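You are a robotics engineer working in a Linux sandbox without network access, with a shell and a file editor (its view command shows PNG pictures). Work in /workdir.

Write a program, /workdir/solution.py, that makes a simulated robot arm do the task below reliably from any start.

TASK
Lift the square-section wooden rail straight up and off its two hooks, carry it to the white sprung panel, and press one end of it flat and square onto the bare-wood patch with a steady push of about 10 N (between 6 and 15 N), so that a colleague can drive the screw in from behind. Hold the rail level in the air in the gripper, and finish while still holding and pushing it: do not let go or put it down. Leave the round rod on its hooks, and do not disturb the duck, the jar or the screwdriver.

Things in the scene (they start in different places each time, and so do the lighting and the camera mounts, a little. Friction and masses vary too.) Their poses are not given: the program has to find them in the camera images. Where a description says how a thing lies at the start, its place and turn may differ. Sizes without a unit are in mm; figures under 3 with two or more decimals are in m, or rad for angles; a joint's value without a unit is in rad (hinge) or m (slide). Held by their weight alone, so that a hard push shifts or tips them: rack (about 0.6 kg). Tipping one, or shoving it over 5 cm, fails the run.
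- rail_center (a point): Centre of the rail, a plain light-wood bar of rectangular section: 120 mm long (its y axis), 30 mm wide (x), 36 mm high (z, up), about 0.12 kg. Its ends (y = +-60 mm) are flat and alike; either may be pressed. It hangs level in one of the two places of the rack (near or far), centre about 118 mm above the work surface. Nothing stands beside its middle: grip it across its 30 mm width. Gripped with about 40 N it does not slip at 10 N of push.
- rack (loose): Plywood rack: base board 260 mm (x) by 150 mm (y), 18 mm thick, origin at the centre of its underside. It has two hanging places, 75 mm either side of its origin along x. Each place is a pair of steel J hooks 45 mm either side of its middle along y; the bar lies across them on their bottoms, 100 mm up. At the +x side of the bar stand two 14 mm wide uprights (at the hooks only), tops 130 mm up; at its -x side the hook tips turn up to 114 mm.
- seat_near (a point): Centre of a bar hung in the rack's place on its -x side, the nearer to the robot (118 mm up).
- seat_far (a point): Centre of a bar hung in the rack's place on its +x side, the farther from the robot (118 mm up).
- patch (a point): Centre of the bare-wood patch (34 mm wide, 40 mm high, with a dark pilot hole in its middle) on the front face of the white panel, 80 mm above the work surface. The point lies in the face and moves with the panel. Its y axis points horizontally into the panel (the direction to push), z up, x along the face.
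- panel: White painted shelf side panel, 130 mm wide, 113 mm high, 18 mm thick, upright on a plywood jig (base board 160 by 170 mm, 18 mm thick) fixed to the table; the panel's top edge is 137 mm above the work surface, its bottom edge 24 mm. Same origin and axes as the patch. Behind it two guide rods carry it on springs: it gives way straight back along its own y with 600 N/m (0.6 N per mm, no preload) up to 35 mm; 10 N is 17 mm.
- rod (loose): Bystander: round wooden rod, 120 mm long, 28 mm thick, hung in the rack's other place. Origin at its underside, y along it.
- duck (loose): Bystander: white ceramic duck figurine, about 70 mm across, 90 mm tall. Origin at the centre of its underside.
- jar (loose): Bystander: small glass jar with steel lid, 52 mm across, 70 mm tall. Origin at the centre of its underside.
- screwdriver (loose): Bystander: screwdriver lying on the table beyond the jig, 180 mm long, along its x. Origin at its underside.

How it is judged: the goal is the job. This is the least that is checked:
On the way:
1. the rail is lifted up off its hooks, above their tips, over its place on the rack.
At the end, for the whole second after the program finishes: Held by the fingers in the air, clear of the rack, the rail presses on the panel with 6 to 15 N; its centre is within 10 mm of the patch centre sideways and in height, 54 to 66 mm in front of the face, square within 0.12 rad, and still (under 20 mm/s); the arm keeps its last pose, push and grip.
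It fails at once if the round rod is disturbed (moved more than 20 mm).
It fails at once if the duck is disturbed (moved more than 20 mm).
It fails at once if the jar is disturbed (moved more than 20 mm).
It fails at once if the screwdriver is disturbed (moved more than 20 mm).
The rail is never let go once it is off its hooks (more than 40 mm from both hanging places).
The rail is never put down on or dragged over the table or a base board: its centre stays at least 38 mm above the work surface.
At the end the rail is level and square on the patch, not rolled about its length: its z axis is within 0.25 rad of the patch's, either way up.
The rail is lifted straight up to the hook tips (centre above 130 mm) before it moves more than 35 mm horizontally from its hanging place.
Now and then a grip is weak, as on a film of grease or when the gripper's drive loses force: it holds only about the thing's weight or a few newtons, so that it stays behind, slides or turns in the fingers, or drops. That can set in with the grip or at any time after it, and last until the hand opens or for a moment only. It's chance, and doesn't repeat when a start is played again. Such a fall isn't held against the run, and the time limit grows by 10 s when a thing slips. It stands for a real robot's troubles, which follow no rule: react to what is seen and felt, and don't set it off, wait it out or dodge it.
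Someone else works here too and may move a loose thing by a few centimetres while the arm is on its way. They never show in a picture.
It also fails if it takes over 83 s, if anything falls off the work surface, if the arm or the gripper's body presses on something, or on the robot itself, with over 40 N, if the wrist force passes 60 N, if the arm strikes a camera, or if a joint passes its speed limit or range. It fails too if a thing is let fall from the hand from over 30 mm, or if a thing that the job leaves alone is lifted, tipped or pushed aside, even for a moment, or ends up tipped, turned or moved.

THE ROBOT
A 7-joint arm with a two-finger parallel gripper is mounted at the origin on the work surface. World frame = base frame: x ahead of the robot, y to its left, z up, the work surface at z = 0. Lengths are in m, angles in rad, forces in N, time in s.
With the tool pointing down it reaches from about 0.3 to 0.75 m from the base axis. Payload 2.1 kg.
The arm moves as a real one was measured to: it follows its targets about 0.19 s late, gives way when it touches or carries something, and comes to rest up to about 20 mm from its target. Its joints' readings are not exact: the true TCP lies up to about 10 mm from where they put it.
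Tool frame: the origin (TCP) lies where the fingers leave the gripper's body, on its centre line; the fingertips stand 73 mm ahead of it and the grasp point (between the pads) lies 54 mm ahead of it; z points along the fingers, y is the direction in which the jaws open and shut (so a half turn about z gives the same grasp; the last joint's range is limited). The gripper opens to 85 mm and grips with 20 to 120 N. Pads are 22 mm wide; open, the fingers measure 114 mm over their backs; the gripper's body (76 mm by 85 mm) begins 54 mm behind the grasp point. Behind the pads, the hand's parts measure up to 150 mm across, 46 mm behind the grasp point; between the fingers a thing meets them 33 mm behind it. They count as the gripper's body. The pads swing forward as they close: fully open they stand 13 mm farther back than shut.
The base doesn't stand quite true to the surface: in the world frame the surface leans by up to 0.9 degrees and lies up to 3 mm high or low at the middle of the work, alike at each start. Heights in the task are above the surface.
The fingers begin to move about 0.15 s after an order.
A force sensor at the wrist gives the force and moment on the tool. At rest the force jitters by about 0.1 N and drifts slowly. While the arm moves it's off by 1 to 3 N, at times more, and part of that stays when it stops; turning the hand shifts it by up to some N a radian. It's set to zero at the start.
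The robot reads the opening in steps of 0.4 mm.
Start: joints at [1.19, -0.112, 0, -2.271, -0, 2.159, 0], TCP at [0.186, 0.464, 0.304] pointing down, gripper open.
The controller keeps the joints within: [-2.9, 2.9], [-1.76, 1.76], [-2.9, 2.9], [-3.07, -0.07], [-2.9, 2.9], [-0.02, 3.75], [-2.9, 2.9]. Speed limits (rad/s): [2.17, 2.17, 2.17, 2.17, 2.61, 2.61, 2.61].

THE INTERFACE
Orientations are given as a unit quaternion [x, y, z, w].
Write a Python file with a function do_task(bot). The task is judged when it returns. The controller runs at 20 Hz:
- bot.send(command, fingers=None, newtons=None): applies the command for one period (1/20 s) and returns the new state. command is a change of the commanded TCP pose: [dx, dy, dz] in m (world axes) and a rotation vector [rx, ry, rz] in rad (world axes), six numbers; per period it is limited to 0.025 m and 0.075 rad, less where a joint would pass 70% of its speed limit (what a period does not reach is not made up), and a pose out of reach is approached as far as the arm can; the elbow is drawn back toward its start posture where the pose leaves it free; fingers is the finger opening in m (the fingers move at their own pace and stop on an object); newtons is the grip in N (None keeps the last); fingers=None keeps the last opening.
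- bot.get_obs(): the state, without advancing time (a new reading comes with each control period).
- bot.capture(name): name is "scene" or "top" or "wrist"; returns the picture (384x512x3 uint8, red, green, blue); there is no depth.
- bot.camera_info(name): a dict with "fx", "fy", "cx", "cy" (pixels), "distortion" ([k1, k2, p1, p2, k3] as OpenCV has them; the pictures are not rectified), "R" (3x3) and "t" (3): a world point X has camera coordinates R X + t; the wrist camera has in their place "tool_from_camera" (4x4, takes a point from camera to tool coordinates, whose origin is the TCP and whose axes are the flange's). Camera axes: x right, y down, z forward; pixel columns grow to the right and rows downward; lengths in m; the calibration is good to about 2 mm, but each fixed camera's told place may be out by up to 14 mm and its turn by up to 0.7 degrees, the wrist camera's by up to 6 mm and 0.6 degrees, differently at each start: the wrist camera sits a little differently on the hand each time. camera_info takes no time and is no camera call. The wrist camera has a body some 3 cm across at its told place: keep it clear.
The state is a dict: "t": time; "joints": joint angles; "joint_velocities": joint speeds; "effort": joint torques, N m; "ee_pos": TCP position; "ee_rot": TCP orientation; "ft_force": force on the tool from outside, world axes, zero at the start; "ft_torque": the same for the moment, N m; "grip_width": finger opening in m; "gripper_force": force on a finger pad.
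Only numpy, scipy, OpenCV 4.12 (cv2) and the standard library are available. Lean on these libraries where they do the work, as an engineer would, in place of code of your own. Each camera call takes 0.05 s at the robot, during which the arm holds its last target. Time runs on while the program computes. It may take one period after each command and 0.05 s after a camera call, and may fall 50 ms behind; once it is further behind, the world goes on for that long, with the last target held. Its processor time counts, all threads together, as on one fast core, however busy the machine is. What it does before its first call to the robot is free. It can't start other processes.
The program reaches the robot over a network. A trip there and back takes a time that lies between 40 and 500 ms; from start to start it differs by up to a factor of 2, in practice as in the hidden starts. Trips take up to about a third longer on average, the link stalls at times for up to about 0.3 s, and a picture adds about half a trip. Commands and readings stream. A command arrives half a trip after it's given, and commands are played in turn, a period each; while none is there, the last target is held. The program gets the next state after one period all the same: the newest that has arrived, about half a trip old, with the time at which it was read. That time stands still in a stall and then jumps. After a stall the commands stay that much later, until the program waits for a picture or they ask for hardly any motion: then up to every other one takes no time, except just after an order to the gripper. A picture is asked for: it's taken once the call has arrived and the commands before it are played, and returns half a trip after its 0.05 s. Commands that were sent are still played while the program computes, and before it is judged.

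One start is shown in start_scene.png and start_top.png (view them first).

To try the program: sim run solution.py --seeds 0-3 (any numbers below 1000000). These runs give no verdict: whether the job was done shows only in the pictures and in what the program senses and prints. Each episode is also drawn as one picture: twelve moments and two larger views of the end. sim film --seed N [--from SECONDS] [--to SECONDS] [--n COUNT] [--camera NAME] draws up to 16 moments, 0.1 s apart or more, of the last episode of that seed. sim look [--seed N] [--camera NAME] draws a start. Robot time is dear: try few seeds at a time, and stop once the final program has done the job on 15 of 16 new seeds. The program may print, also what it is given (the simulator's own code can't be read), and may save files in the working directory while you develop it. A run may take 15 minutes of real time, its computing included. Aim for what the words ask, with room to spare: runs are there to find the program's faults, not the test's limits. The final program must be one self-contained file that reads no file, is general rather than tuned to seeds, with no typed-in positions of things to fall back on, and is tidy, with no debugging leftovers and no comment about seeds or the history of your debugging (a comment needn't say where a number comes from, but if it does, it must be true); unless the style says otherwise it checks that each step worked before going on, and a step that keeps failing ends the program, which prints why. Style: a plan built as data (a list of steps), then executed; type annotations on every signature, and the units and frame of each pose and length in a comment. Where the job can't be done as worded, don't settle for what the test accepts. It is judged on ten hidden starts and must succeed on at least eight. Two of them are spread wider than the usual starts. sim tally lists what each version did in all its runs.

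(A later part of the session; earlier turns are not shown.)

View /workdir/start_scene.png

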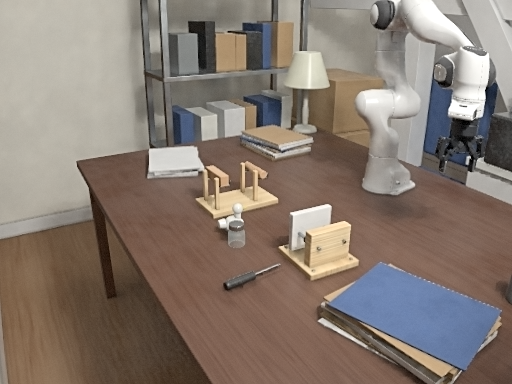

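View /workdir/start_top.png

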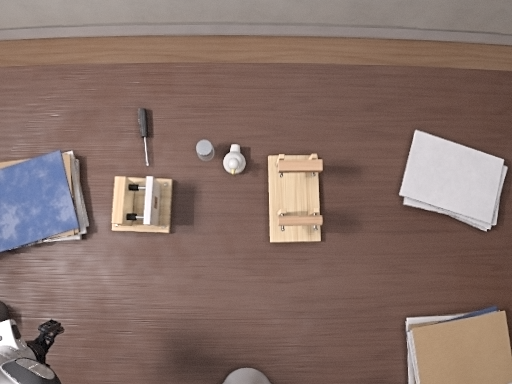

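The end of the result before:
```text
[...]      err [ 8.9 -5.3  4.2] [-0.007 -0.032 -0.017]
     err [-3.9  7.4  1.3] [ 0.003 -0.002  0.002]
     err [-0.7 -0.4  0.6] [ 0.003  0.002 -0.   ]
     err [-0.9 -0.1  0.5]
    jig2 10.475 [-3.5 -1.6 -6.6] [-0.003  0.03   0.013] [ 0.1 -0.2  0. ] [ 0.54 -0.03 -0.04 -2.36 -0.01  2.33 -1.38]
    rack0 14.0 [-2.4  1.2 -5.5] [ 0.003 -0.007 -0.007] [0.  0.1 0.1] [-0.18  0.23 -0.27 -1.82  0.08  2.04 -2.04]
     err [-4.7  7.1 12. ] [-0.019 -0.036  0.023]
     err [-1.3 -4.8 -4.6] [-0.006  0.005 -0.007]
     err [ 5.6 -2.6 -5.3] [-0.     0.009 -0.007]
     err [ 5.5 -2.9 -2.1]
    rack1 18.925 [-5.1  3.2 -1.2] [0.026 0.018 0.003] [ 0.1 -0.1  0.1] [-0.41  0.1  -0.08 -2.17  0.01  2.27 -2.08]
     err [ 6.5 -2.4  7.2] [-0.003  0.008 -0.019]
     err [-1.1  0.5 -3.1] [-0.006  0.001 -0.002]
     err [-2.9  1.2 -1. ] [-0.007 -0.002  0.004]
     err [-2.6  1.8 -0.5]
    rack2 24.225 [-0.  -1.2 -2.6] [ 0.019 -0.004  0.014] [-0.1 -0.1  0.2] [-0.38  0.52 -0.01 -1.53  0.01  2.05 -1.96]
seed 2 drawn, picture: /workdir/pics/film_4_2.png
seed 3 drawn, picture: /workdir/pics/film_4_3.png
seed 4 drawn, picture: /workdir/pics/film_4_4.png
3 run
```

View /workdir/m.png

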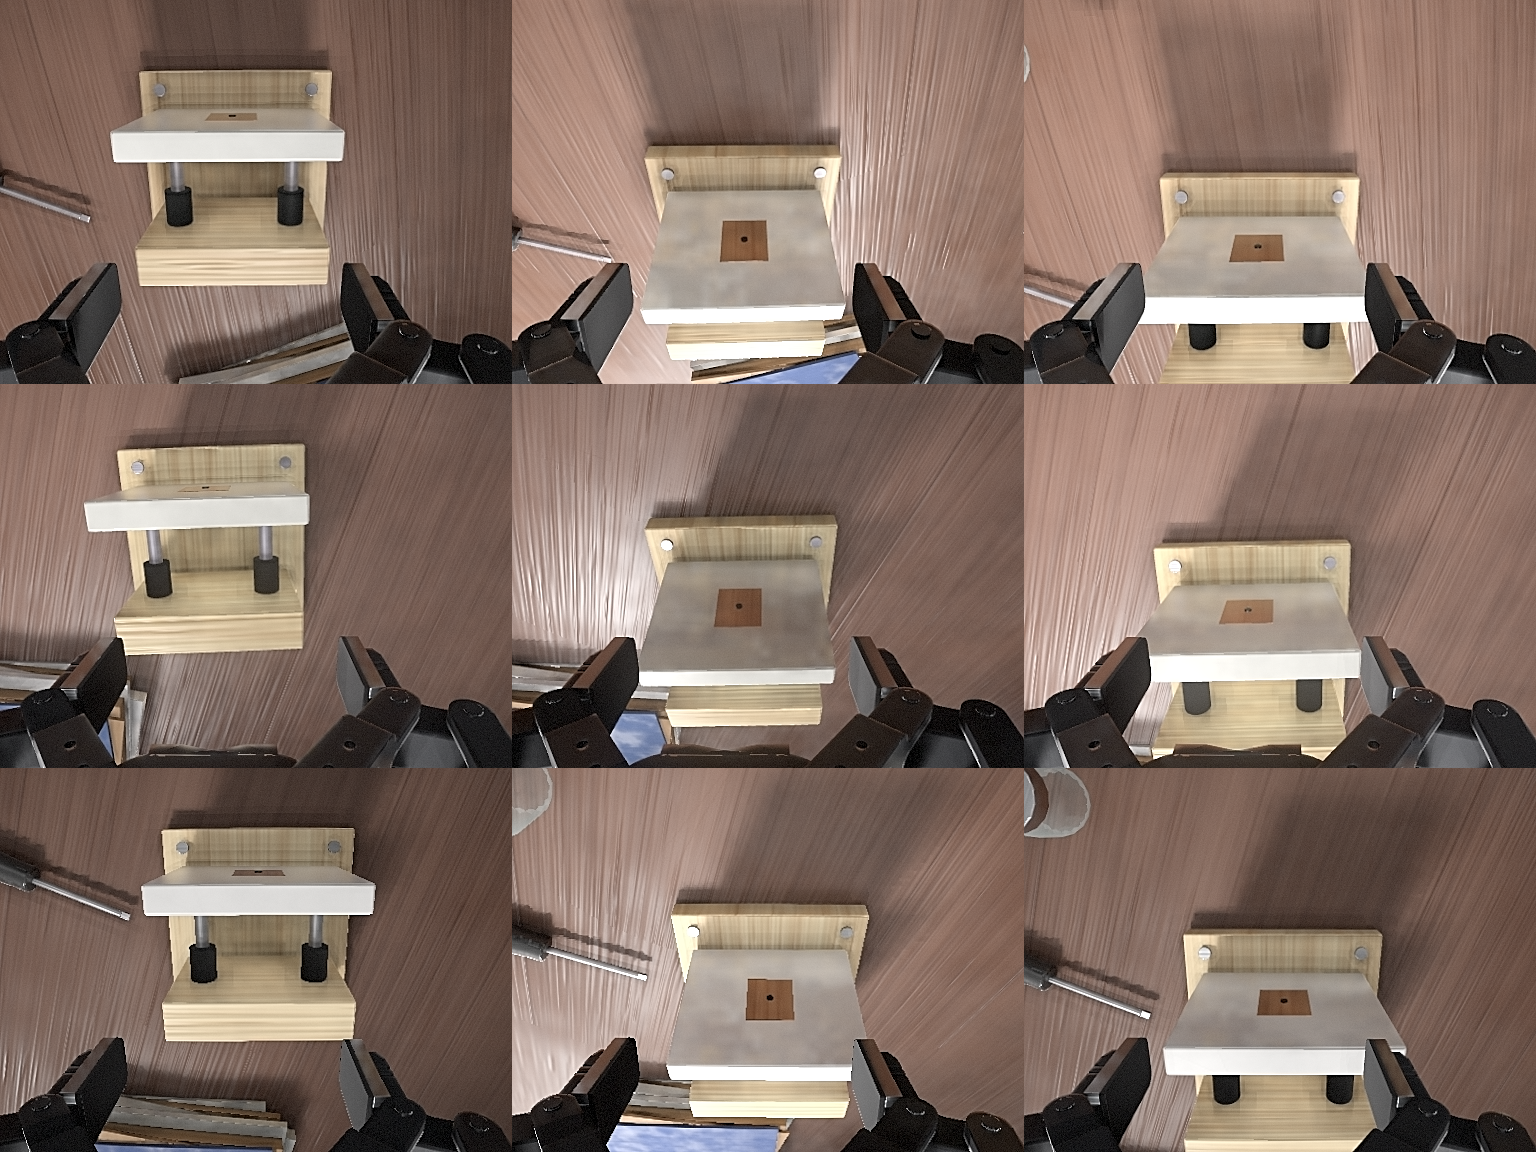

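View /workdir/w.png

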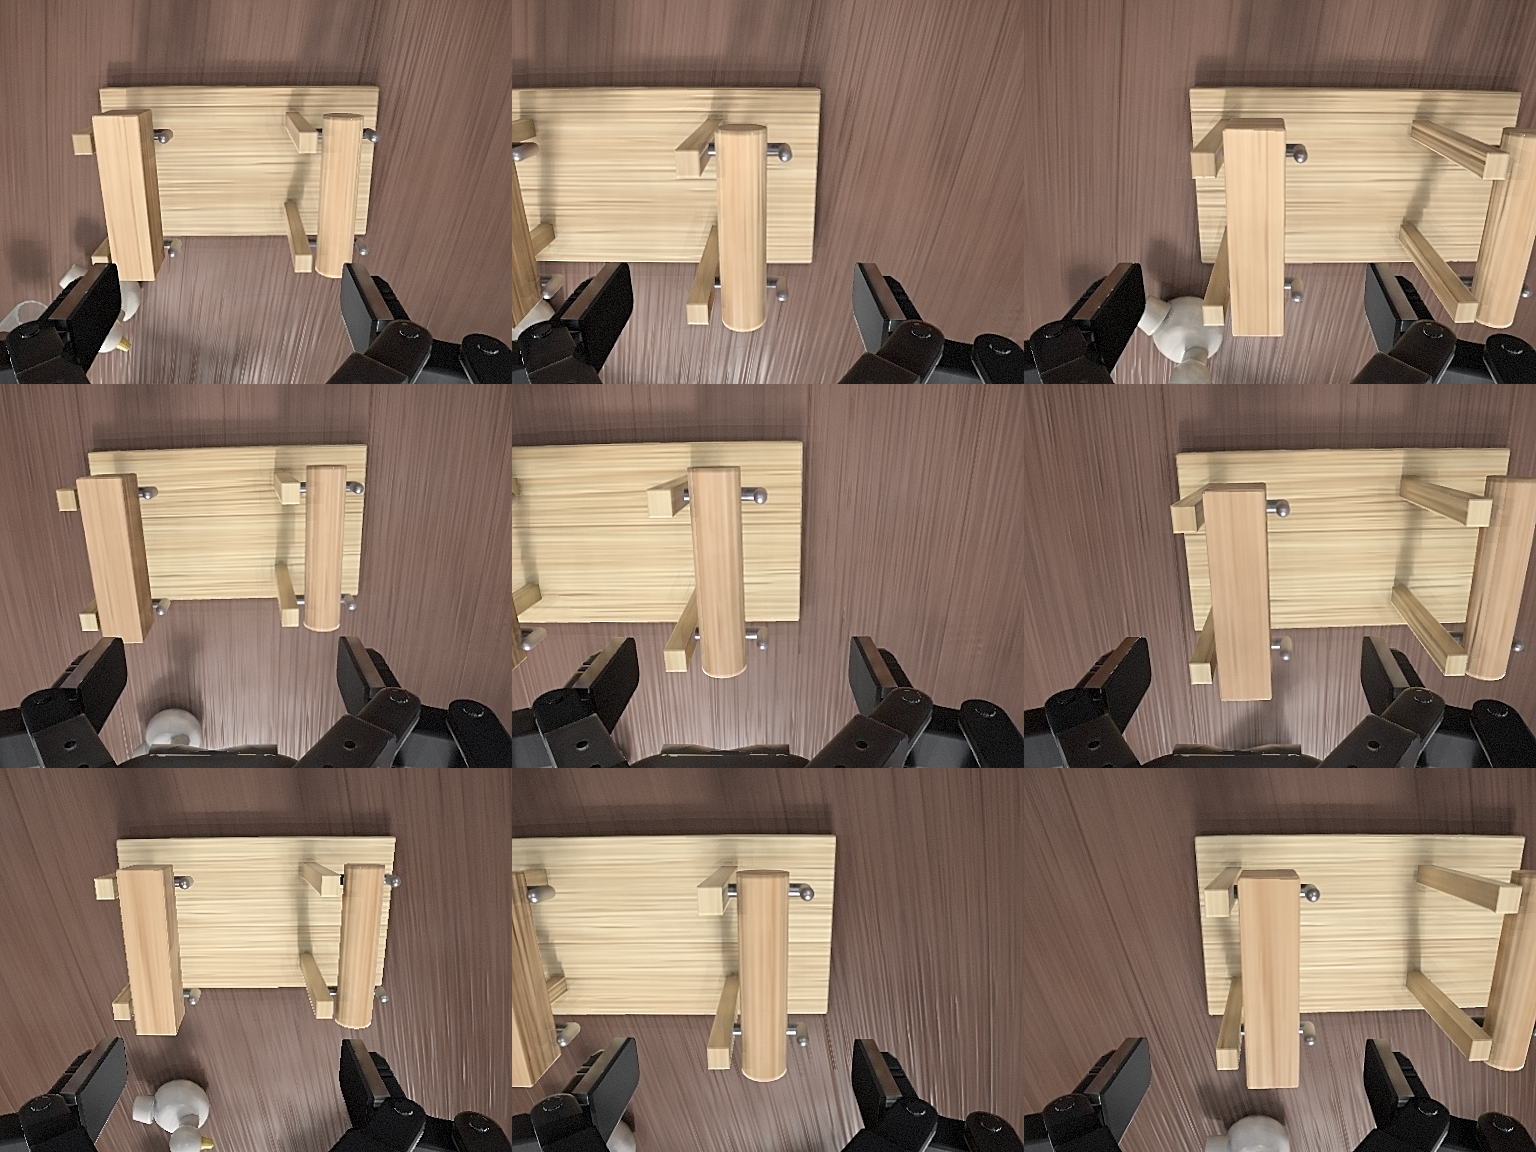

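```bash
cd /workdir; python3 -c "import matplotlib" ; cat > plot.py <<'E'
import cv2,numpy as np
def plot(t,Y,lim,title,W=1500,H=220):
    im=np.full((H,W,3),255,np.uint8); t=np.array(t); x=((t-t[0])/(t[-1]-t[0])*(W-1))
    for s in range(int(t[0])+1,int(t[-1])+1):
        u=int((s-t[0])/(t[-1]-t[0])*W); cv2.line(im,(u,0),(u,H),(225,)*3); cv2.putText(im,str(s),(u,H-3),0,.35,0)
    for k in range(5): cv2.line(im,(0,k*H//4),(W,k*H//4),(200,)*3 if k else (0,0,0))
    for y,c in zip(np.array(Y).T,[(0,0,255),(0,160,0),(255,0,0),(0,0,0)]):
        cv2.polylines(im,[np.c_[x,(H/2-y/lim*H/2).clip(-5,H+5)].astype(np.int32)],False,c,1,cv2.LINE_AA)
    cv2.putText(im,f'{title} +-{lim}',(5,14),0,.5,0); return im
E
cat > t3.py <<'E'
import cv2,numpy as np,pickle,glob
from plot import plot
from scipy.spatial.transform import Rotation as Ro
O=[]
for f in sorted(glob.glob('d/q_*'))[:2]:
    D=pickle.load(open(f,'rb'));L=D['log'];t=[l[2]['t'] for l in L]
    O.append(plot(t,[(l[2]['ee_pos']-l[0])*1e3 for l in L],30,'pos-cmd'))
    O.append(plot(t,[(Ro.from_quat(l[2]['ee_rot'])*Ro.from_quat(l[1]).inv()).as_rotvec() for l in L],.06,'rot'))
    O.append(plot(t,[l[2]['ft_force'] for l in L],4,'F'))
    print(D['wrist_info'])
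    if len(O)==3:
      for l in L:
        if 19<l[2]['t']<23.5: print(round(l[2]['t'],2),(l[0]*1e3).round(1),(l[2]['ee_pos']*1e3).round(1),l[2]['joints'].round(4))
cv2.imwrite('m.png',np.vstack(O))
E
python3 t3.py
```

View /workdir/m.png

```text
{'fx': 378.17177027315114, 'fy': 378.17177027315114, 'cx': 258.06209586769046, 'cy': 191.10039581715426, 'distortion': array([-0.05954618,  0.        ,  0.        ,  0.        ,  0.        ]), 'tool_from_camera': array([[ 1.67887003e-04,  9.52002389e-01,  3.06090546e-01,
        -7.82327369e-02],
       [-9.99999965e-01,  2.22269575e-04, -1.42814504e-04,
        -1.22960312e-02],
       [-2.03994365e-04, -3.06090511e-01,  9.52002394e-01,
        -6.93527411e-02],
       [ 0.00000000e+00,  0.00000000e+00,  0.00000000e+00,
         1.00000000e+00]])}
19.02 [ 608.5 -157.2  250. ] [ 495.1 -171.8  258.6] [-0.3098  0.0028 -0.023  -2.2705 -0.0064  2.3036 -2.0748]
19.08 [ 608.5 -157.2  250. ] [ 515.6 -168.5  260.4] [-0.3036  0.0495 -0.011  -2.2075 -0.0064  2.2912 -2.0567]
19.13 [ 608.5 -157.2  250. ] [ 532.  -165.5  260.8] [-0.297   0.0901 -0.0035 -2.1533 -0.0064  2.2765 -2.0422]
19.19 [ 608.5 -157.2  250. ] [ 551.1 -162.1  260.1] [-0.2884  0.1401  0.0035 -2.0876 -0.0064  2.2573 -2.0261]
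19.24 [ 608.5 -157.2  250. ] [ 566.1 -159.5  258.4] [-0.2813  0.1822  0.0078 -2.0336 -0.0064  2.2415 -2.0144]
19.27 [ 608.5 -157.2  250. ] [ 575.  -158.   256.7] [-0.277   0.2084  0.0099 -2.0011 -0.0064  2.2323 -2.0079]
19.27 [ 608.5 -157.2  250. ] [ 575.  -158.   256.7] [-0.277   0.2084  0.0099 -2.0011 -0.0064  2.2323 -2.0079]
19.32 [ 608.5 -157.2  250. ] [ 586.  -156.6  253.4] [-0.2717  0.2431  0.0118 -1.9598 -0.0064  2.2216 -2.0007]
19.38 [ 608.5 -157.2  250. ] [ 594.1 -155.9  249.7] [-0.268   0.2709  0.0124 -1.929  -0.0064  2.2148 -1.9966]
19.44 [ 608.5 -157.2  250. ] [ 600.6 -156.3  245.1] [-0.2659  0.2969  0.0125 -1.9025 -0.0064  2.2097 -1.9945]
19.49 [ 608.5 -157.2  250. ] [ 603.2 -157.1  242.6] [-0.2659  0.3091  0.0124 -1.8909 -0.0064  2.2075 -1.9944]
19.57 [ 608.8 -157.2  250.4] [ 605.1 -157.6  240.8] [-0.266   0.3182  0.0124 -1.8816 -0.0064  2.2049 -1.9944]
19.62 [ 609.5 -157.2  251.4] [ 605.6 -157.7  240.8] [-0.2659  0.3199  0.0124 -1.8788 -0.0064  2.2032 -1.9944]
19.69 [ 610.5 -157.2  252.9] [ 606.  -157.8  241.7] [-0.266   0.32    0.0124 -1.8762 -0.0064  2.2005 -1.9944]
19.74 [ 611.7 -157.3  254.5] [ 606.3 -157.9  242.3] [-0.266   0.32    0.0124 -1.8744 -0.0064  2.199  -1.9944]
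19.79 [ 612.8 -157.3  256. ] [ 606.6 -158.   242.9] [-0.2659  0.3199  0.0124 -1.8731 -0.0064  2.198  -1.9945]
19.84 [ 613.5 -157.3  257.1] [ 606.8 -158.   243.2] [-0.2659  0.32    0.0124 -1.8723 -0.0064  2.1973 -1.9944]
19.89 [ 613.8 -157.3  257.4] [ 606.8 -158.1  243.3] [-0.266   0.32    0.0124 -1.8719 -0.0064  2.197  -1.9944]
19.94 [ 613.8 -157.3  257.4] [ 606.9 -158.1  243.4] [-0.2659  0.32    0.0124 -1.8717 -0.0064  2.1969 -1.9944]
19.99 [ 613.8 -157.3  257.4] [ 606.8 -158.1  243.4] [-0.266   0.32    0.0124 -1.8717 -0.0064  2.1968 -1.9944]
20.04 [ 613.8 -157.3  257.4] [ 606.8 -158.1  243.5] [-0.266   0.32    0.0124 -1.8713 -0.0064  2.1959 -1.994 ]
20.07 [ 613.8 -157.3  257.4] [ 606.8 -158.1  243.7] [-0.266   0.32    0.0124 -1.8705 -0.0064  2.1946 -1.9932]
20.12 [ 613.8 -157.3  257.4] [ 606.9 -158.1  244.4] [-0.266   0.32    0.0124 -1.8683 -0.0064  2.191  -1.991 ]
20.19 [ 613.8 -157.3  257.4] [ 607.3 -158.2  246.1] [-0.2659  0.32    0.0124 -1.8631 -0.0063  2.1839 -1.9868]
20.24 [ 613.8 -157.3  257.4] [ 607.7 -158.3  247.8] [-0.2659  0.32    0.0124 -1.8581 -0.0064  2.1776 -1.9834]
20.29 [ 613.8 -157.3  257.4] [ 608.3 -158.5  249.6] [-0.2659  0.32    0.0124 -1.8529 -0.0064  2.1717 -1.9804]
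20.34 [ 613.8 -157.3  257.4] [ 609.  -158.7  251.2] [-0.2659  0.32    0.0124 -1.8485 -0.0064  2.1672 -1.9783]
20.39 [ 613.8 -157.3  257.4] [ 609.5 -158.8  252.4] [-0.266   0.32    0.0124 -1.8453 -0.0064  2.1643 -1.977 ]
20.43 [ 613.8 -157.3  257.4] [ 609.7 -158.9  252.9] [-0.266   0.32    0.0124 -1.8439 -0.0064  2.163  -1.9764]
20.43 [ 613.8 -157.3  257.4] [ 609.7 -158.9  252.9] [-0.266   0.32    0.0124 -1.8439 -0.0064  2.163  -1.9764]
20.45 [ 613.8 -157.3  257.4] [ 609.8 -158.9  253.2] [-0.266   0.32    0.0124 -1.8432 -0.0064  2.1624 -1.9761]
20.5 [ 613.8 -157.3  257.4] [ 610.  -159.   253.5] [-0.266   0.32    0.0124 -1.8424 -0.0064  2.1618 -1.9756]
20.55 [ 613.7 -157.2  257.3] [ 610.  -158.9  253.5] [-0.2659  0.32    0.0124 -1.8423 -0.0064  2.1616 -1.9753]
20.68 [ 613.5 -157.   256.8] [ 609.9 -158.9  253.5] [-0.2659  0.32    0.0124 -1.8423 -0.0064  2.1613 -1.9751]
20.71 [ 613.2 -156.6  256.1] [ 609.9 -158.9  253.5] [-0.2659  0.32    0.0124 -1.8423 -0.0064  2.1613 -1.9751]
20.76 [ 612.9 -156.2  255.3] [ 609.9 -158.9  253.5] [-0.2659  0.32    0.0124 -1.8423 -0.0064  2.1612 -1.9751]
20.81 [ 612.6 -155.9  254.6] [ 609.9 -159.   253.5] [-0.266   0.32    0.0124 -1.8423 -0.0064  2.1612 -1.975 ]
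20.9 [ 612.4 -155.6  254.1] [ 609.9 -158.9  253.5] [-0.2659  0.32    0.0124 -1.8423 -0.0064  2.1613 -1.975 ]
20.94 [ 612.3 -155.5  253.9] [ 609.9 -158.9  253.5] [-0.2659  0.32    0.0124 -1.8423 -0.0064  2.1612 -1.975 ]
20.98 [ 612.3 -155.5  253.9] [ 609.9 -158.9  253.5] [-0.2659  0.32    0.0124 -1.8423 -0.0064  2.1612 -1.975 ]
21.02 [ 612.3 -155.5  253.9] [ 609.9 -158.9  253.5] [-0.2659  0.32    0.0124 -1.8423 -0.0064  2.1612 -1.975 ]
21.1 [ 612.3 -155.5  253.9] [ 609.9 -158.9  253.5] [-0.2659  0.32    0.0124 -1.8423 -0.0064  2.1612 -1.975 ]
21.15 [ 612.3 -155.5  253.9] [ 609.9 -158.9  253.4] [-0.2659  0.3201  0.0124 -1.8423 -0.0064  2.1612 -1.9748]
21.19 [ 612.3 -155.5  253.9] [ 609.9 -158.9  253.3] [-0.2659  0.3203  0.0124 -1.8423 -0.0063  2.1612 -1.9746]
21.23 [ 612.3 -155.5  253.9] [ 609.8 -158.9  253.1] [-0.266   0.3206  0.0124 -1.8423 -0.0064  2.1612 -1.9744]
21.27 [ 612.3 -155.5  253.9] [ 609.8 -158.9  252.8] [-0.2659  0.3211  0.0124 -1.8422 -0.0064  2.1612 -1.9741]
21.33 [ 612.3 -155.5  253.9] [ 609.8 -158.9  252.3] [-0.2659  0.3219  0.0124 -1.8423 -0.0062  2.1612 -1.9738]
21.38 [ 612.3 -155.5  253.9] [ 609.7 -158.8  251.8] [-0.2659  0.3227  0.0124 -1.8423 -0.0061  2.1612 -1.9737]
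21.43 [ 612.3 -155.5  253.9] [ 609.7 -158.8  251.5] [-0.2659  0.3232  0.0124 -1.8423 -0.0061  2.1612 -1.9735]
21.48 [ 612.3 -155.5  253.9] [ 609.6 -158.8  251.2] [-0.266   0.3236  0.0124 -1.8423 -0.0061  2.1612 -1.9735]
21.52 [ 612.3 -155.5  253.9] [ 609.6 -158.8  251. ] [-0.2659  0.3239  0.0124 -1.8423 -0.006   2.1612 -1.9735]
21.57 [ 612.3 -155.5  253.9] [ 609.6 -158.8  250.9] [-0.266   0.3241  0.0124 -1.8423 -0.006   2.1612 -1.9735]
21.64 [ 612.3 -155.5  253.9] [ 609.6 -158.8  250.9] [-0.266   0.3241  0.0124 -1.8423 -0.006   2.1612 -1.9735]
21.69 [ 612.2 -155.5  253.9] [ 609.6 -158.8  250.9] [-0.266   0.3241  0.0124 -1.8423 -0.0059  2.1612 -1.9734]
21.74 [ 612.1 -155.2  253.8] [ 609.6 -158.8  250.9] [-0.2659  0.3241  0.0124 -1.8423 -0.0059  2.1612 -1.9735]
21.79 [ 611.9 -154.9  253.6] [ 609.6 -158.8  250.9] [-0.266   0.3241  0.0124 -1.8423 -0.0058  2.1612 -1.9734]
21.84 [ 611.6 -154.5  253.4] [ 609.6 -158.8  250.9] [-0.2659  0.3241  0.0124 -1.8423 -0.0058  2.1613 -1.9734]
21.89 [ 611.4 -154.2  253.2] [ 609.6 -158.8  250.9] [-0.2659  0.3241  0.0124 -1.8423 -0.0058  2.1612 -1.9734]
21.94 [ 611.3 -154.   253.1] [ 609.6 -158.8  250.9] [-0.2659  0.3241  0.0124 -1.8423 -0.0058  2.1612 -1.9735]
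21.99 [ 611.2 -153.9  253. ] [ 609.6 -158.8  250.9] [-0.266   0.3241  0.0124 -1.8423 -0.0058  2.1612 -1.9735]
22.04 [ 611.2 -153.9  253. ] [ 609.6 -158.8  250.9] [-0.266   0.3241  0.0124 -1.8423 -0.0057  2.1612 -1.9735]
22.09 [ 611.2 -153.9  253. ] [ 609.6 -158.8  250.9] [-0.2659  0.3241  0.0124 -1.8423 -0.0057  2.1612 -1.9735]
22.14 [ 611.2 -153.9  253. ] [ 609.6 -158.8  250.9] [-0.2659  0.3241  0.0124 -1.8423 -0.0056  2.1612 -1.9735]
22.19 [ 611.2 -153.9  253. ] [ 609.6 -158.7  250.9] [-0.2659  0.3241  0.0124 -1.8423 -0.0055  2.1612 -1.9735]
22.22 [ 611.2 -153.9  253. ] [ 609.6 -158.7  250.9] [-0.2659  0.3241  0.0124 -1.8423 -0.0054  2.1612 -1.9734]
22.27 [ 611.2 -153.9  253. ] [ 609.6 -158.6  250.9] [-0.2657  0.3241  0.0124 -1.8423 -0.0053  2.1612 -1.9735]
22.32 [ 611.2 -153.9  253. ] [ 609.7 -158.4  250.9] [-0.2655  0.3241  0.0124 -1.8423 -0.005   2.1613 -1.9735]
22.34 [ 611.2 -153.9  253. ] [ 609.7 -158.3  250.9] [-0.2654  0.3241  0.0124 -1.8423 -0.005   2.1612 -1.9735]
22.39 [ 611.2 -153.9  253. ] [ 609.8 -158.1  250.9] [-0.265   0.3241  0.0124 -1.8423 -0.0048  2.1612 -1.9735]
22.44 [ 611.2 -153.9  253. ] [ 609.8 -157.9  250.9] [-0.2647  0.3241  0.0124 -1.8423 -0.0046  2.1612 -1.9734]
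22.54 [ 611.2 -153.9  253. ] [ 609.9 -157.6  250.9] [-0.2643  0.3241  0.0124 -1.8423 -0.0046  2.1612 -1.9733]
22.59 [ 611.2 -153.9  253. ] [ 609.9 -157.6  250.9] [-0.2642  0.3241  0.0124 -1.8423 -0.0045  2.1612 -1.9733]
22.62 [ 611.2 -153.9  253. ] [ 609.9 -157.6  250.9] [-0.2642  0.3241  0.0124 -1.8423 -0.0045  2.1612 -1.9733]
22.67 [ 611.2 -153.9  253. ] [ 609.9 -157.6  250.9] [-0.2642  0.3241  0.0124 -1.8423 -0.0045  2.1612 -1.9733]
{'fx': 378.17177027315114, 'fy': 378.17177027315114, 'cx': 258.06209586769046, 'cy': 191.10039581715426, 'distortion': array([-0.05954618,  0.        ,  0.        ,  0.        ,  0.        ]), 'tool_from_camera': array([[ 1.67887003e-04,  9.52002389e-01,  3.06090546e-01,
        -7.82273104e-02],
       [-9.99999965e-01,  2.22269575e-04, -1.42814504e-04,
        -1.22942186e-02],
       [-2.03994365e-04, -3.06090511e-01,  9.52002394e-01,
        -6.93503144e-02],
       [ 0.00000000e+00,  0.00000000e+00,  0.00000000e+00,
         1.00000000e+00]])}
Traceback (most recent call last):
  File "<string>", line 1, in <module>
    import matplotlib
ModuleNotFoundError: No module named 'matplotlib'
```

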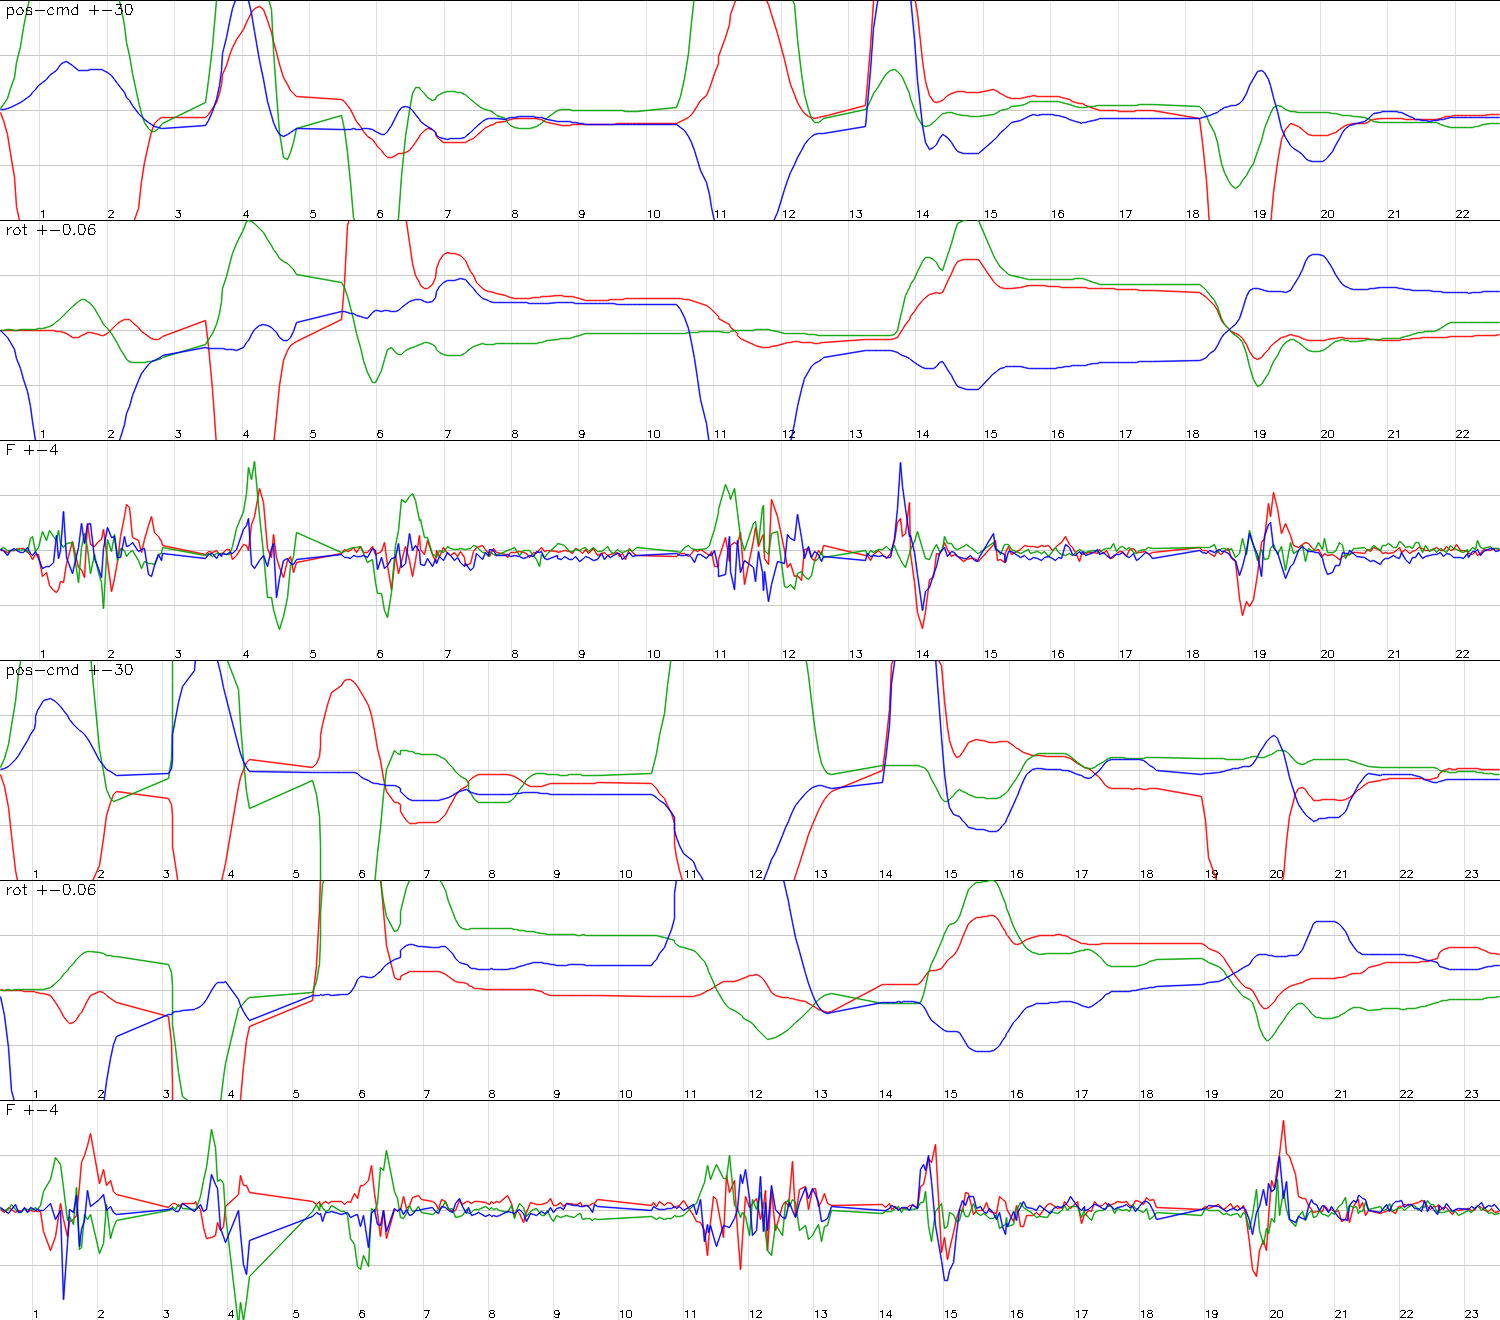

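```bash
cd /workdir; cat > p1.py <<'E'
"""Lift the square rail off its hooks and press one end onto the patch of the sprung panel.

The top camera finds the rack and the jig roughly. The wrist camera, calibrated on the finger pads,
measures the panel and the rail by fitting their edges. The push is regulated on the wrist force.
The job is the list PLAN at the end of the file; a step that finds a fault names its remedy.

Units are m, rad, N and s unless a comment says px. A Pose is a 4x4 matrix that takes points from a
thing's own frame to the world frame, unless its comment names another frame.
"""
from __future__ import annotations

import itertools
from collections import deque
from typing import Any, Callable, NamedTuple, Sequence

import cv2
import numpy as np
from scipy.ndimage import gaussian_filter1d, maximum_filter1d
from scipy.optimize import least_squares
from scipy.spatial.transform import Rotation

Array = np.ndarray
Pose = np.ndarray


# ---------------------------------------------------------------- geometry

def pose(x: float = 0.0, y: float = 0.0, z: float = 0.0,
         rx: float = 0.0, ry: float = 0.0, rz: float = 0.0) -> Pose:
    """Pose from a shift (m) and a rotation vector (rad), both in the parent frame."""
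    result = np.eye(4)
    result[:3, :3] = cv2.Rodrigues(np.array([rx, ry, rz], float))[0]
    result[:3, 3] = x, y, z
    return result


def apply(frame: Pose, points: Array) -> Array:
    """Points (m) taken from a frame to its parent."""
    return points @ frame[:3, :3].T + frame[:3, 3]


def difference(goal: Pose, start: Pose) -> Array:
    """Shift (m) and rotation vector (rad) from start to goal, in the axes of their parent."""
    turn = Rotation.from_matrix(goal[:3, :3] @ start[:3, :3].T).as_rotvec()
    return np.r_[goal[:3, 3] - start[:3, 3], turn]


def displaced(start: Pose, change: Array) -> Pose:
    """The pose whose difference() from start is the given change."""
    result = pose(*change)
    result[:3, :3] = result[:3, :3] @ start[:3, :3]
    result[:3, 3] += start[:3, 3]
    return result


def offset(thing: Pose, frame: Pose) -> Array:
    """Shift (m) and rotation vector (rad) of a thing in the given frame."""
    return difference(np.linalg.inv(frame) @ thing, np.eye(4))


def levelled(frame: Pose) -> Pose:
    """The frame with the same origin and the same heading of its y axis, but z straight up."""
    return pose(*frame[:3, 3], rz=np.arctan2(-frame[0, 1], frame[1, 1]))


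class Box(NamedTuple):
    """A block along the axes of its owner's frame; corners in m. It may be flat."""
    low: tuple[float, float, float]
    high: tuple[float, float, float]

    def corners(self) -> Array:
        return np.array(list(itertools.product(*zip(self.low, self.high))))

    def edges(self, eye: Array) -> list[Array]:
        """End points of the edges of the faces turned to the eye (m, owner's frame)."""
        found = []
        for a, b in itertools.combinations(np.unique(self.corners(), axis=0), 2):
            facing = ((a == self.low) & (eye < self.low)) | ((a == self.high) & (eye > self.high))
            if np.sum(a != b) == 1 and np.any(facing & (a == b)):
                found.append(np.array([a, b]))
        return found

    def hides(self, eye: Array, points: Array) -> Array:
        """Which points lie behind the block as seen from the eye (m, owner's frame)."""
        crossings = (np.array(self)[:, None] - eye) / (points - eye + 1e-12)
        enter, leave = crossings.min(0).max(1), crossings.max(0).min(1)
        return (enter < leave) & (enter < 0.998)


class Cylinder(NamedTuple):
    """A round bar along y, centred on its owner's origin; sizes in m."""
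    radius: float
    half_length: float

    def edges(self, eye: Array) -> list[Array]:
        """End points of the outline and of the rims' visible chords (m, owner's frame)."""
        spread = np.arccos(self.radius / np.hypot(eye[0], eye[2]))
        angles = np.arctan2(eye[2], eye[0]) + np.linspace(-spread, spread, 5)
        arc = self.radius * np.c_[np.cos(angles), np.zeros(5), np.sin(angles)]
        rims = np.array([arc + (0, y, 0) for y in (-self.half_length, self.half_length)])
        return [rims[:, 0], rims[:, -1]] + [rim[i:i + 2] for rim in rims for i in range(4)]

    def hides(self, eye: Array, points: Array) -> Array:
        return np.zeros(len(points), bool)


Shape = Sequence[Box | Cylinder]

# Shapes, in m, each in the frame that the task gives the thing; the rod's origin is its centre.
RAIL_WIDTH, RAIL_LENGTH, RAIL_HEIGHT = 0.030, 0.120, 0.036
RAIL = [Box((-0.015, -0.060, -0.018), (0.015, 0.060, 0.018))]
ROD = [Cylinder(0.014, 0.060)]
SEATS = [pose(x=-0.075, z=0.118), pose(x=0.075, z=0.118)]  # a hung rail, rack frame
ROD_IN_SEAT = pose(z=-0.004)  # a hung rod, seat frame
BOARD_TOP = 0.018  # m above the work surface, for the rack and the jig
RACK = [Box((-0.130, -0.075, 0.0), (0.130, 0.075, BOARD_TOP))] + [
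    Box((x + 0.022, y - 0.007, BOARD_TOP), (x + 0.036, y + 0.007, 0.130))
    for x in (-0.075, 0.075) for y in (-0.045, 0.045)]
PANEL = [Box((-0.065, 0.0, -0.056), (0.065, 0.018, 0.057)),
         Box((-0.017, 0.0, -0.020), (0.017, 0.0, 0.020))]
PATCH_ON_JIG = pose(y=-0.035, z=0.080)  # in the frame of the centre of the jig board's underside
JIG = PANEL + [Box((-0.080, -0.050, -0.080), (0.080, 0.120, -0.062))]  # patch frame
OPEN_PADS = [Box((-0.011, 0.0425, 0.0225), (0.011, 0.0500, 0.060)),  # tool frame
             Box((-0.011, -0.0500, 0.0225), (0.011, -0.0425, 0.060))]


# ---------------------------------------------------------------- vision

class View:
    """A rectified picture and the pose of the camera that took it."""

    def __init__(self, picture: Array, info: dict[str, Any], camera: Pose) -> None:
        self.matrix = np.array([[info["fx"], 0, info["cx"]], [0, info["fy"], info["cy"]], [0, 0, 1]])
        self.camera = camera
        self.rgb = cv2.undistort(picture, self.matrix, np.asarray(info["distortion"]))
        # Colour counts for more than brightness: it tells one wood from another.
        self.lab = cv2.cvtColor(self.rgb, cv2.COLOR_RGB2LAB) * np.float32([1, 3, 3])
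        self.usable = np.zeros(picture.shape[:2], np.uint8)
        self.usable[4:-4, 4:-4] = 1

    def project(self, points: Array) -> Array:
        """Column and row (px) of world points (m)."""
        rays = apply(np.linalg.inv(self.camera), points) @ self.matrix.T
        return rays[..., :2] / np.maximum(rays[..., 2:], 1e-3)

    def ignore(self, points: Array) -> None:
        """Leave out the part of the picture covered by the hull of some world points (m)."""
        cv2.fillConvexPoly(self.usable, cv2.convexHull(self.project(points).astype(np.int32)), 0)

    def woodiness(self, points: Array) -> Array:
        """Green minus blue at a grid of world points (m): high on light wood, low on the rest."""
        rgb = sample(self.rgb, self.project(points)).astype(np.float32)
        return rgb[..., 1] - rgb[..., 2]


class Fit(NamedTuple):
    pose: Pose
    support: float  # share of the shape's visible edges that lie on an edge in the picture


def sample(image: Array, pixels: Array) -> Array:
    """The image's values at a grid of (column, row) places in px."""
    return cv2.remap(image, pixels.astype(np.float32), None, cv2.INTER_LINEAR,
                     borderMode=cv2.BORDER_REPLICATE)


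def visible_pieces(view: View, shape: Shape, place: Pose) -> Array:
    """End points (m, shape's frame) of the visible edges, cut into pieces of about 12 px."""
    eye = apply(np.linalg.inv(place), view.camera[:3, 3])
    pieces = []
    for edge in itertools.chain.from_iterable(part.edges(eye) for part in shape):
        length = np.linalg.norm(np.diff(view.project(apply(place, edge)), axis=0))
        cuts = np.linspace(*edge, int(np.clip(length / 12, 1, 40)) + 1)
        pieces.extend(zip(cuts, cuts[1:]))
    middles = np.mean(pieces, axis=1)
    seen = sample(view.usable, view.project(apply(place, middles))[None])[0] > 0
    for part in shape:
        seen &= ~part.hides(eye, middles)
    return np.array(pieces)[seen]


def edge_profiles(view: View, pieces: Array, place: Pose, shifts: Array) -> tuple[Array, Array]:
    """Per piece: the edge strength (0 to 1) at each sideways shift (px, half a px apart),
    and how far it shifts (px) per m or rad that the shape moves in its own frame."""
    ends = view.project(apply(place, pieces))
    along = ends[:, 1] - ends[:, 0]
    normal = along[:, ::-1] * (1, -1) / (np.linalg.norm(along, axis=1, keepdims=True) + 1e-9)
    across = ends[:, :1] + shifts[:, None] * normal[:, None]
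    colour = np.mean([sample(view.lab, across + share * along[:, None])
                      for share in np.linspace(0.1, 0.9, 7)], axis=0)
    slope = 2 * np.linalg.norm(gaussian_filter1d(colour, 1.8, axis=1, order=1, mode="nearest"), axis=2)
    tiny = 1e-5
    moved = [view.project(apply(place @ pose(*step), pieces)) - ends for step in tiny * np.eye(6)]
    return slope / (slope + 8), np.einsum("kpej,pj->pk", moved, normal) / (2 * tiny)


def search(view: View, shape: Shape, guess: Pose, reach: Sequence[float]) -> Pose:
    """Grid search for the pose whose edges match best, within reach (m, rad; shape's frame)."""
    pieces = visible_pieces(view, shape, guess)
    if len(pieces) == 0:
        return guess
    shifts = np.arange(-110, 110.1, 0.5)
    strength, gain = edge_profiles(view, pieces, guess, shifts)
    travel = np.multiply(reach, np.percentile(np.abs(gain), 90, axis=0))  # px
    pitch = 1.5  # px
    while np.prod(2 * np.ceil(travel / pitch) + 1) > 8000:
        pitch *= 1.1
    axes = [np.linspace(-r, r, 2 * int(n) + 1) for r, n in zip(reach, np.ceil(travel / pitch))]
    moves = np.stack(np.meshgrid(*axes), -1).reshape(-1, 6)
    strength = gaussian_filter1d(maximum_filter1d(strength, 2 * int(pitch) + 1), pitch / 2)
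    columns = np.clip(np.rint(2 * (moves @ gain.T - shifts[0])), 0, len(shifts) - 1).astype(int)
    best = guess @ pose(*moves[strength[np.arange(len(pieces)), columns].sum(1).argmax()])
    return best if pitch < 2.5 else search(view, shape, best, np.multiply(reach, 0.3))


def fit(view: View, shape: Shape, guess: Pose, reach: Sequence[float], slack: Sequence[float]) -> Fit:
    """Find a shape near a guess: search() within reach, then least squares on the nearest edges,
    which may move it by about slack more. Both are m and rad in the shape's frame."""
    start = place = search(view, shape, guess, reach)
    shifts = np.arange(-10, 10.1, 0.5)
    support = 0.0
    for window in (4.0, 3.0, 2.0, 1.5):  # px
        pieces = visible_pieces(view, shape, place)
        if len(pieces) < 8:
            return Fit(place, 0.0)
        strength, gain = edge_profiles(view, pieces, place, shifts)
        peaks = strength * (strength == maximum_filter1d(strength, 9))
        nearest = (peaks * np.exp(-0.5 * (shifts / window) ** 2)).argmax(1)
        weight = peaks[np.arange(len(pieces)), nearest]
        system = np.vstack([weight[:, None] * gain * slack, np.eye(6)])
        wanted = np.r_[weight * shifts[nearest], -offset(place, start) / np.maximum(slack, 1e-3)]
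        move = slack * least_squares(lambda x: system @ x - wanted, np.zeros(6), lambda x: system.copy(),
                                     loss="soft_l1", f_scale=0.4, max_nfev=20).x
        place = place @ pose(*move)
        support = float(np.mean((np.abs(shifts[nearest] - gain @ move) < 1.3) & (weight > 0.2)))
    return Fit(place, support)


def surface_grid(height: float) -> Array:
    """World points (m), 3 mm apart, of the level plane over the arm's working area."""
    x, y = np.meshgrid(np.arange(0.15, 0.92, 0.003), np.arange(-0.65, 0.65, 0.003))
    return np.stack([x, y, np.full_like(x, height)], -1)


def find_board(top: View, size: tuple[float, float]) -> Pose | None:
    """Underside centre of the plywood board of a size (m, longer side first), x along that side."""
    grid = surface_grid(BOARD_TOP)
    wood = top.woodiness(grid)
    table, board = np.percentile(wood, [50, 97])
    best, least = None, 0.07  # m, summed misfit of the two sides
    for level in (0.3, 0.45, 0.6):
        mask = np.uint8(wood > table + level * (board - table))
        mask = cv2.morphologyEx(mask, cv2.MORPH_CLOSE, np.ones((5, 5)))
        for outline in cv2.findContours(mask, cv2.RETR_EXTERNAL, cv2.CHAIN_APPROX_SIMPLE)[0]:
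            points = grid[outline[:, 0, 1], outline[:, 0, 0], :2]
            centre, sides, degrees = cv2.minAreaRect(points.astype(np.float32))
            misfit = abs(max(sides) - size[0]) + abs(min(sides) - size[1])
            if misfit < least:
                best, least = pose(*centre, rz=np.radians(degrees + 90 * (sides[0] < sides[1]))), misfit
    return best
E
cat > viz.py <<'E'
import cv2,numpy as np
import p1 as S
def draw(v,items,sc=2):
    im=cv2.resize(v.rgb[...,::-1],None,fx=sc,fy=sc,interpolation=cv2.INTER_CUBIC)
    cv2.drawContours(im,[c*sc for c in cv2.findContours(v.usable,1,2)[0]],-1,(255,128,0))
    for (sh,p),c in zip(items,[(0,255,0),(0,0,255),(255,0,255),(0,255,255)]):
        for e in v.project(S.apply(p,S.visible_pieces(v,sh,p))):
            e=np.array([e[0]*.75+e[1]*.25,e[0]*.25+e[1]*.75]); e=(((e+.5)*sc-.5)*16).astype(int); cv2.line(im,tuple(e[0].tolist()),tuple(e[1].tolist()),c,1,cv2.LINE_AA,4)
    return im
def tile(O,n,f='m.png'):
    O=O+[O[0]*0]*(-len(O)%n); cv2.imwrite(f,np.vstack([np.hstack(O[k:k+n]) for k in range(0,len(O),n)]))
def tool(o):
    T=np.eye(4);T[:3,:3]=S.Rotation.from_quat(o['ee_rot']).as_matrix();T[:3,3]=o['ee_pos'];return T
def f6(p,q=np.eye(4)): return (S.offset(p,q)*1e3).round(1)
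np.set_printoptions(suppress=True,linewidth=160)
E
cat > t4.py <<'E'
from viz import *; from p1 import *; import pickle,glob,time
O=[];O2=[]
for f in sorted(glob.glob('d/q_*')):
    D=pickle.load(open(f,'rb'));I=D['wrist_info'];C=I['tool_from_camera']
    for n,im,o in D['shots']:
        v=View(im,I,C); r=fit(v,OPEN_PADS,np.eye(4),(.008,.008,.008,0,0,0),(.003,.003,.003,0,0,.005)); print(n,f6(r.pose),r.support)
        if n=='rack0':O.append(draw(v,[(OPEN_PADS,r.pose)],3)[650:])
tile(O,1)
E
python3 t4.py
```

View /workdir/m.png

```text
jig0 [ 4.1  1.9  3.   0.   0.  -0.4] 0.5757575757575758
jig1 [ 4.1  1.9  3.   0.   0.  -0.7] 0.6515151515151515
jig2 [-0.  -1.6 -3.5  0.   0.   8.9] 0.5522388059701493
rack0 [-0.6 -1.4 -3.5  0.   0.   1.6] 0.4626865671641791
rack1 [-0.5 -1.4 -3.3  0.   0.   1.4] 0.4626865671641791
rack2 [-0.5 -1.4 -3.6  0.   0.  -1.1] 0.5303030303030303
jig0 [-0.9 -1.3  3.9  0.   0.  -1.9] 0.4225352112676056
jig1 [-0.8 -1.3  3.9  0.   0.  -0.1] 0.45714285714285713
jig2 [-0.7 -1.2  3.8  0.   0.  -1. ] 0.4305555555555556
rack0 [-0.9 -1.3  3.8  0.   0.   0.6] 0.4166666666666667
rack1 [-1.5 -1.2  3.3  0.   0.  -3.7] 0.4444444444444444
rack2 [-1.7 -1.3  3.7  0.   0.  -5.2] 0.4861111111111111
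jig0 [ 4.8 -1.9  0.1  0.   0.   1.9] 0.453125
jig1 [ 4.6 -2.   0.3  0.   0.   6.2] 0.625
jig2 [ 4.5 -1.9 -0.5  0.   0.   0.2] 0.40625
rack0 [ 4.7 -2.1  0.1  0.   0.   6.7] 0.46875
rack1 [ 5.3 -2.2 -0.7  0.   0.  13.6] 0.546875
rack2 [ 1.9 -2.4 -2.9  0.   0.   1.4] 0.36923076923076925
```

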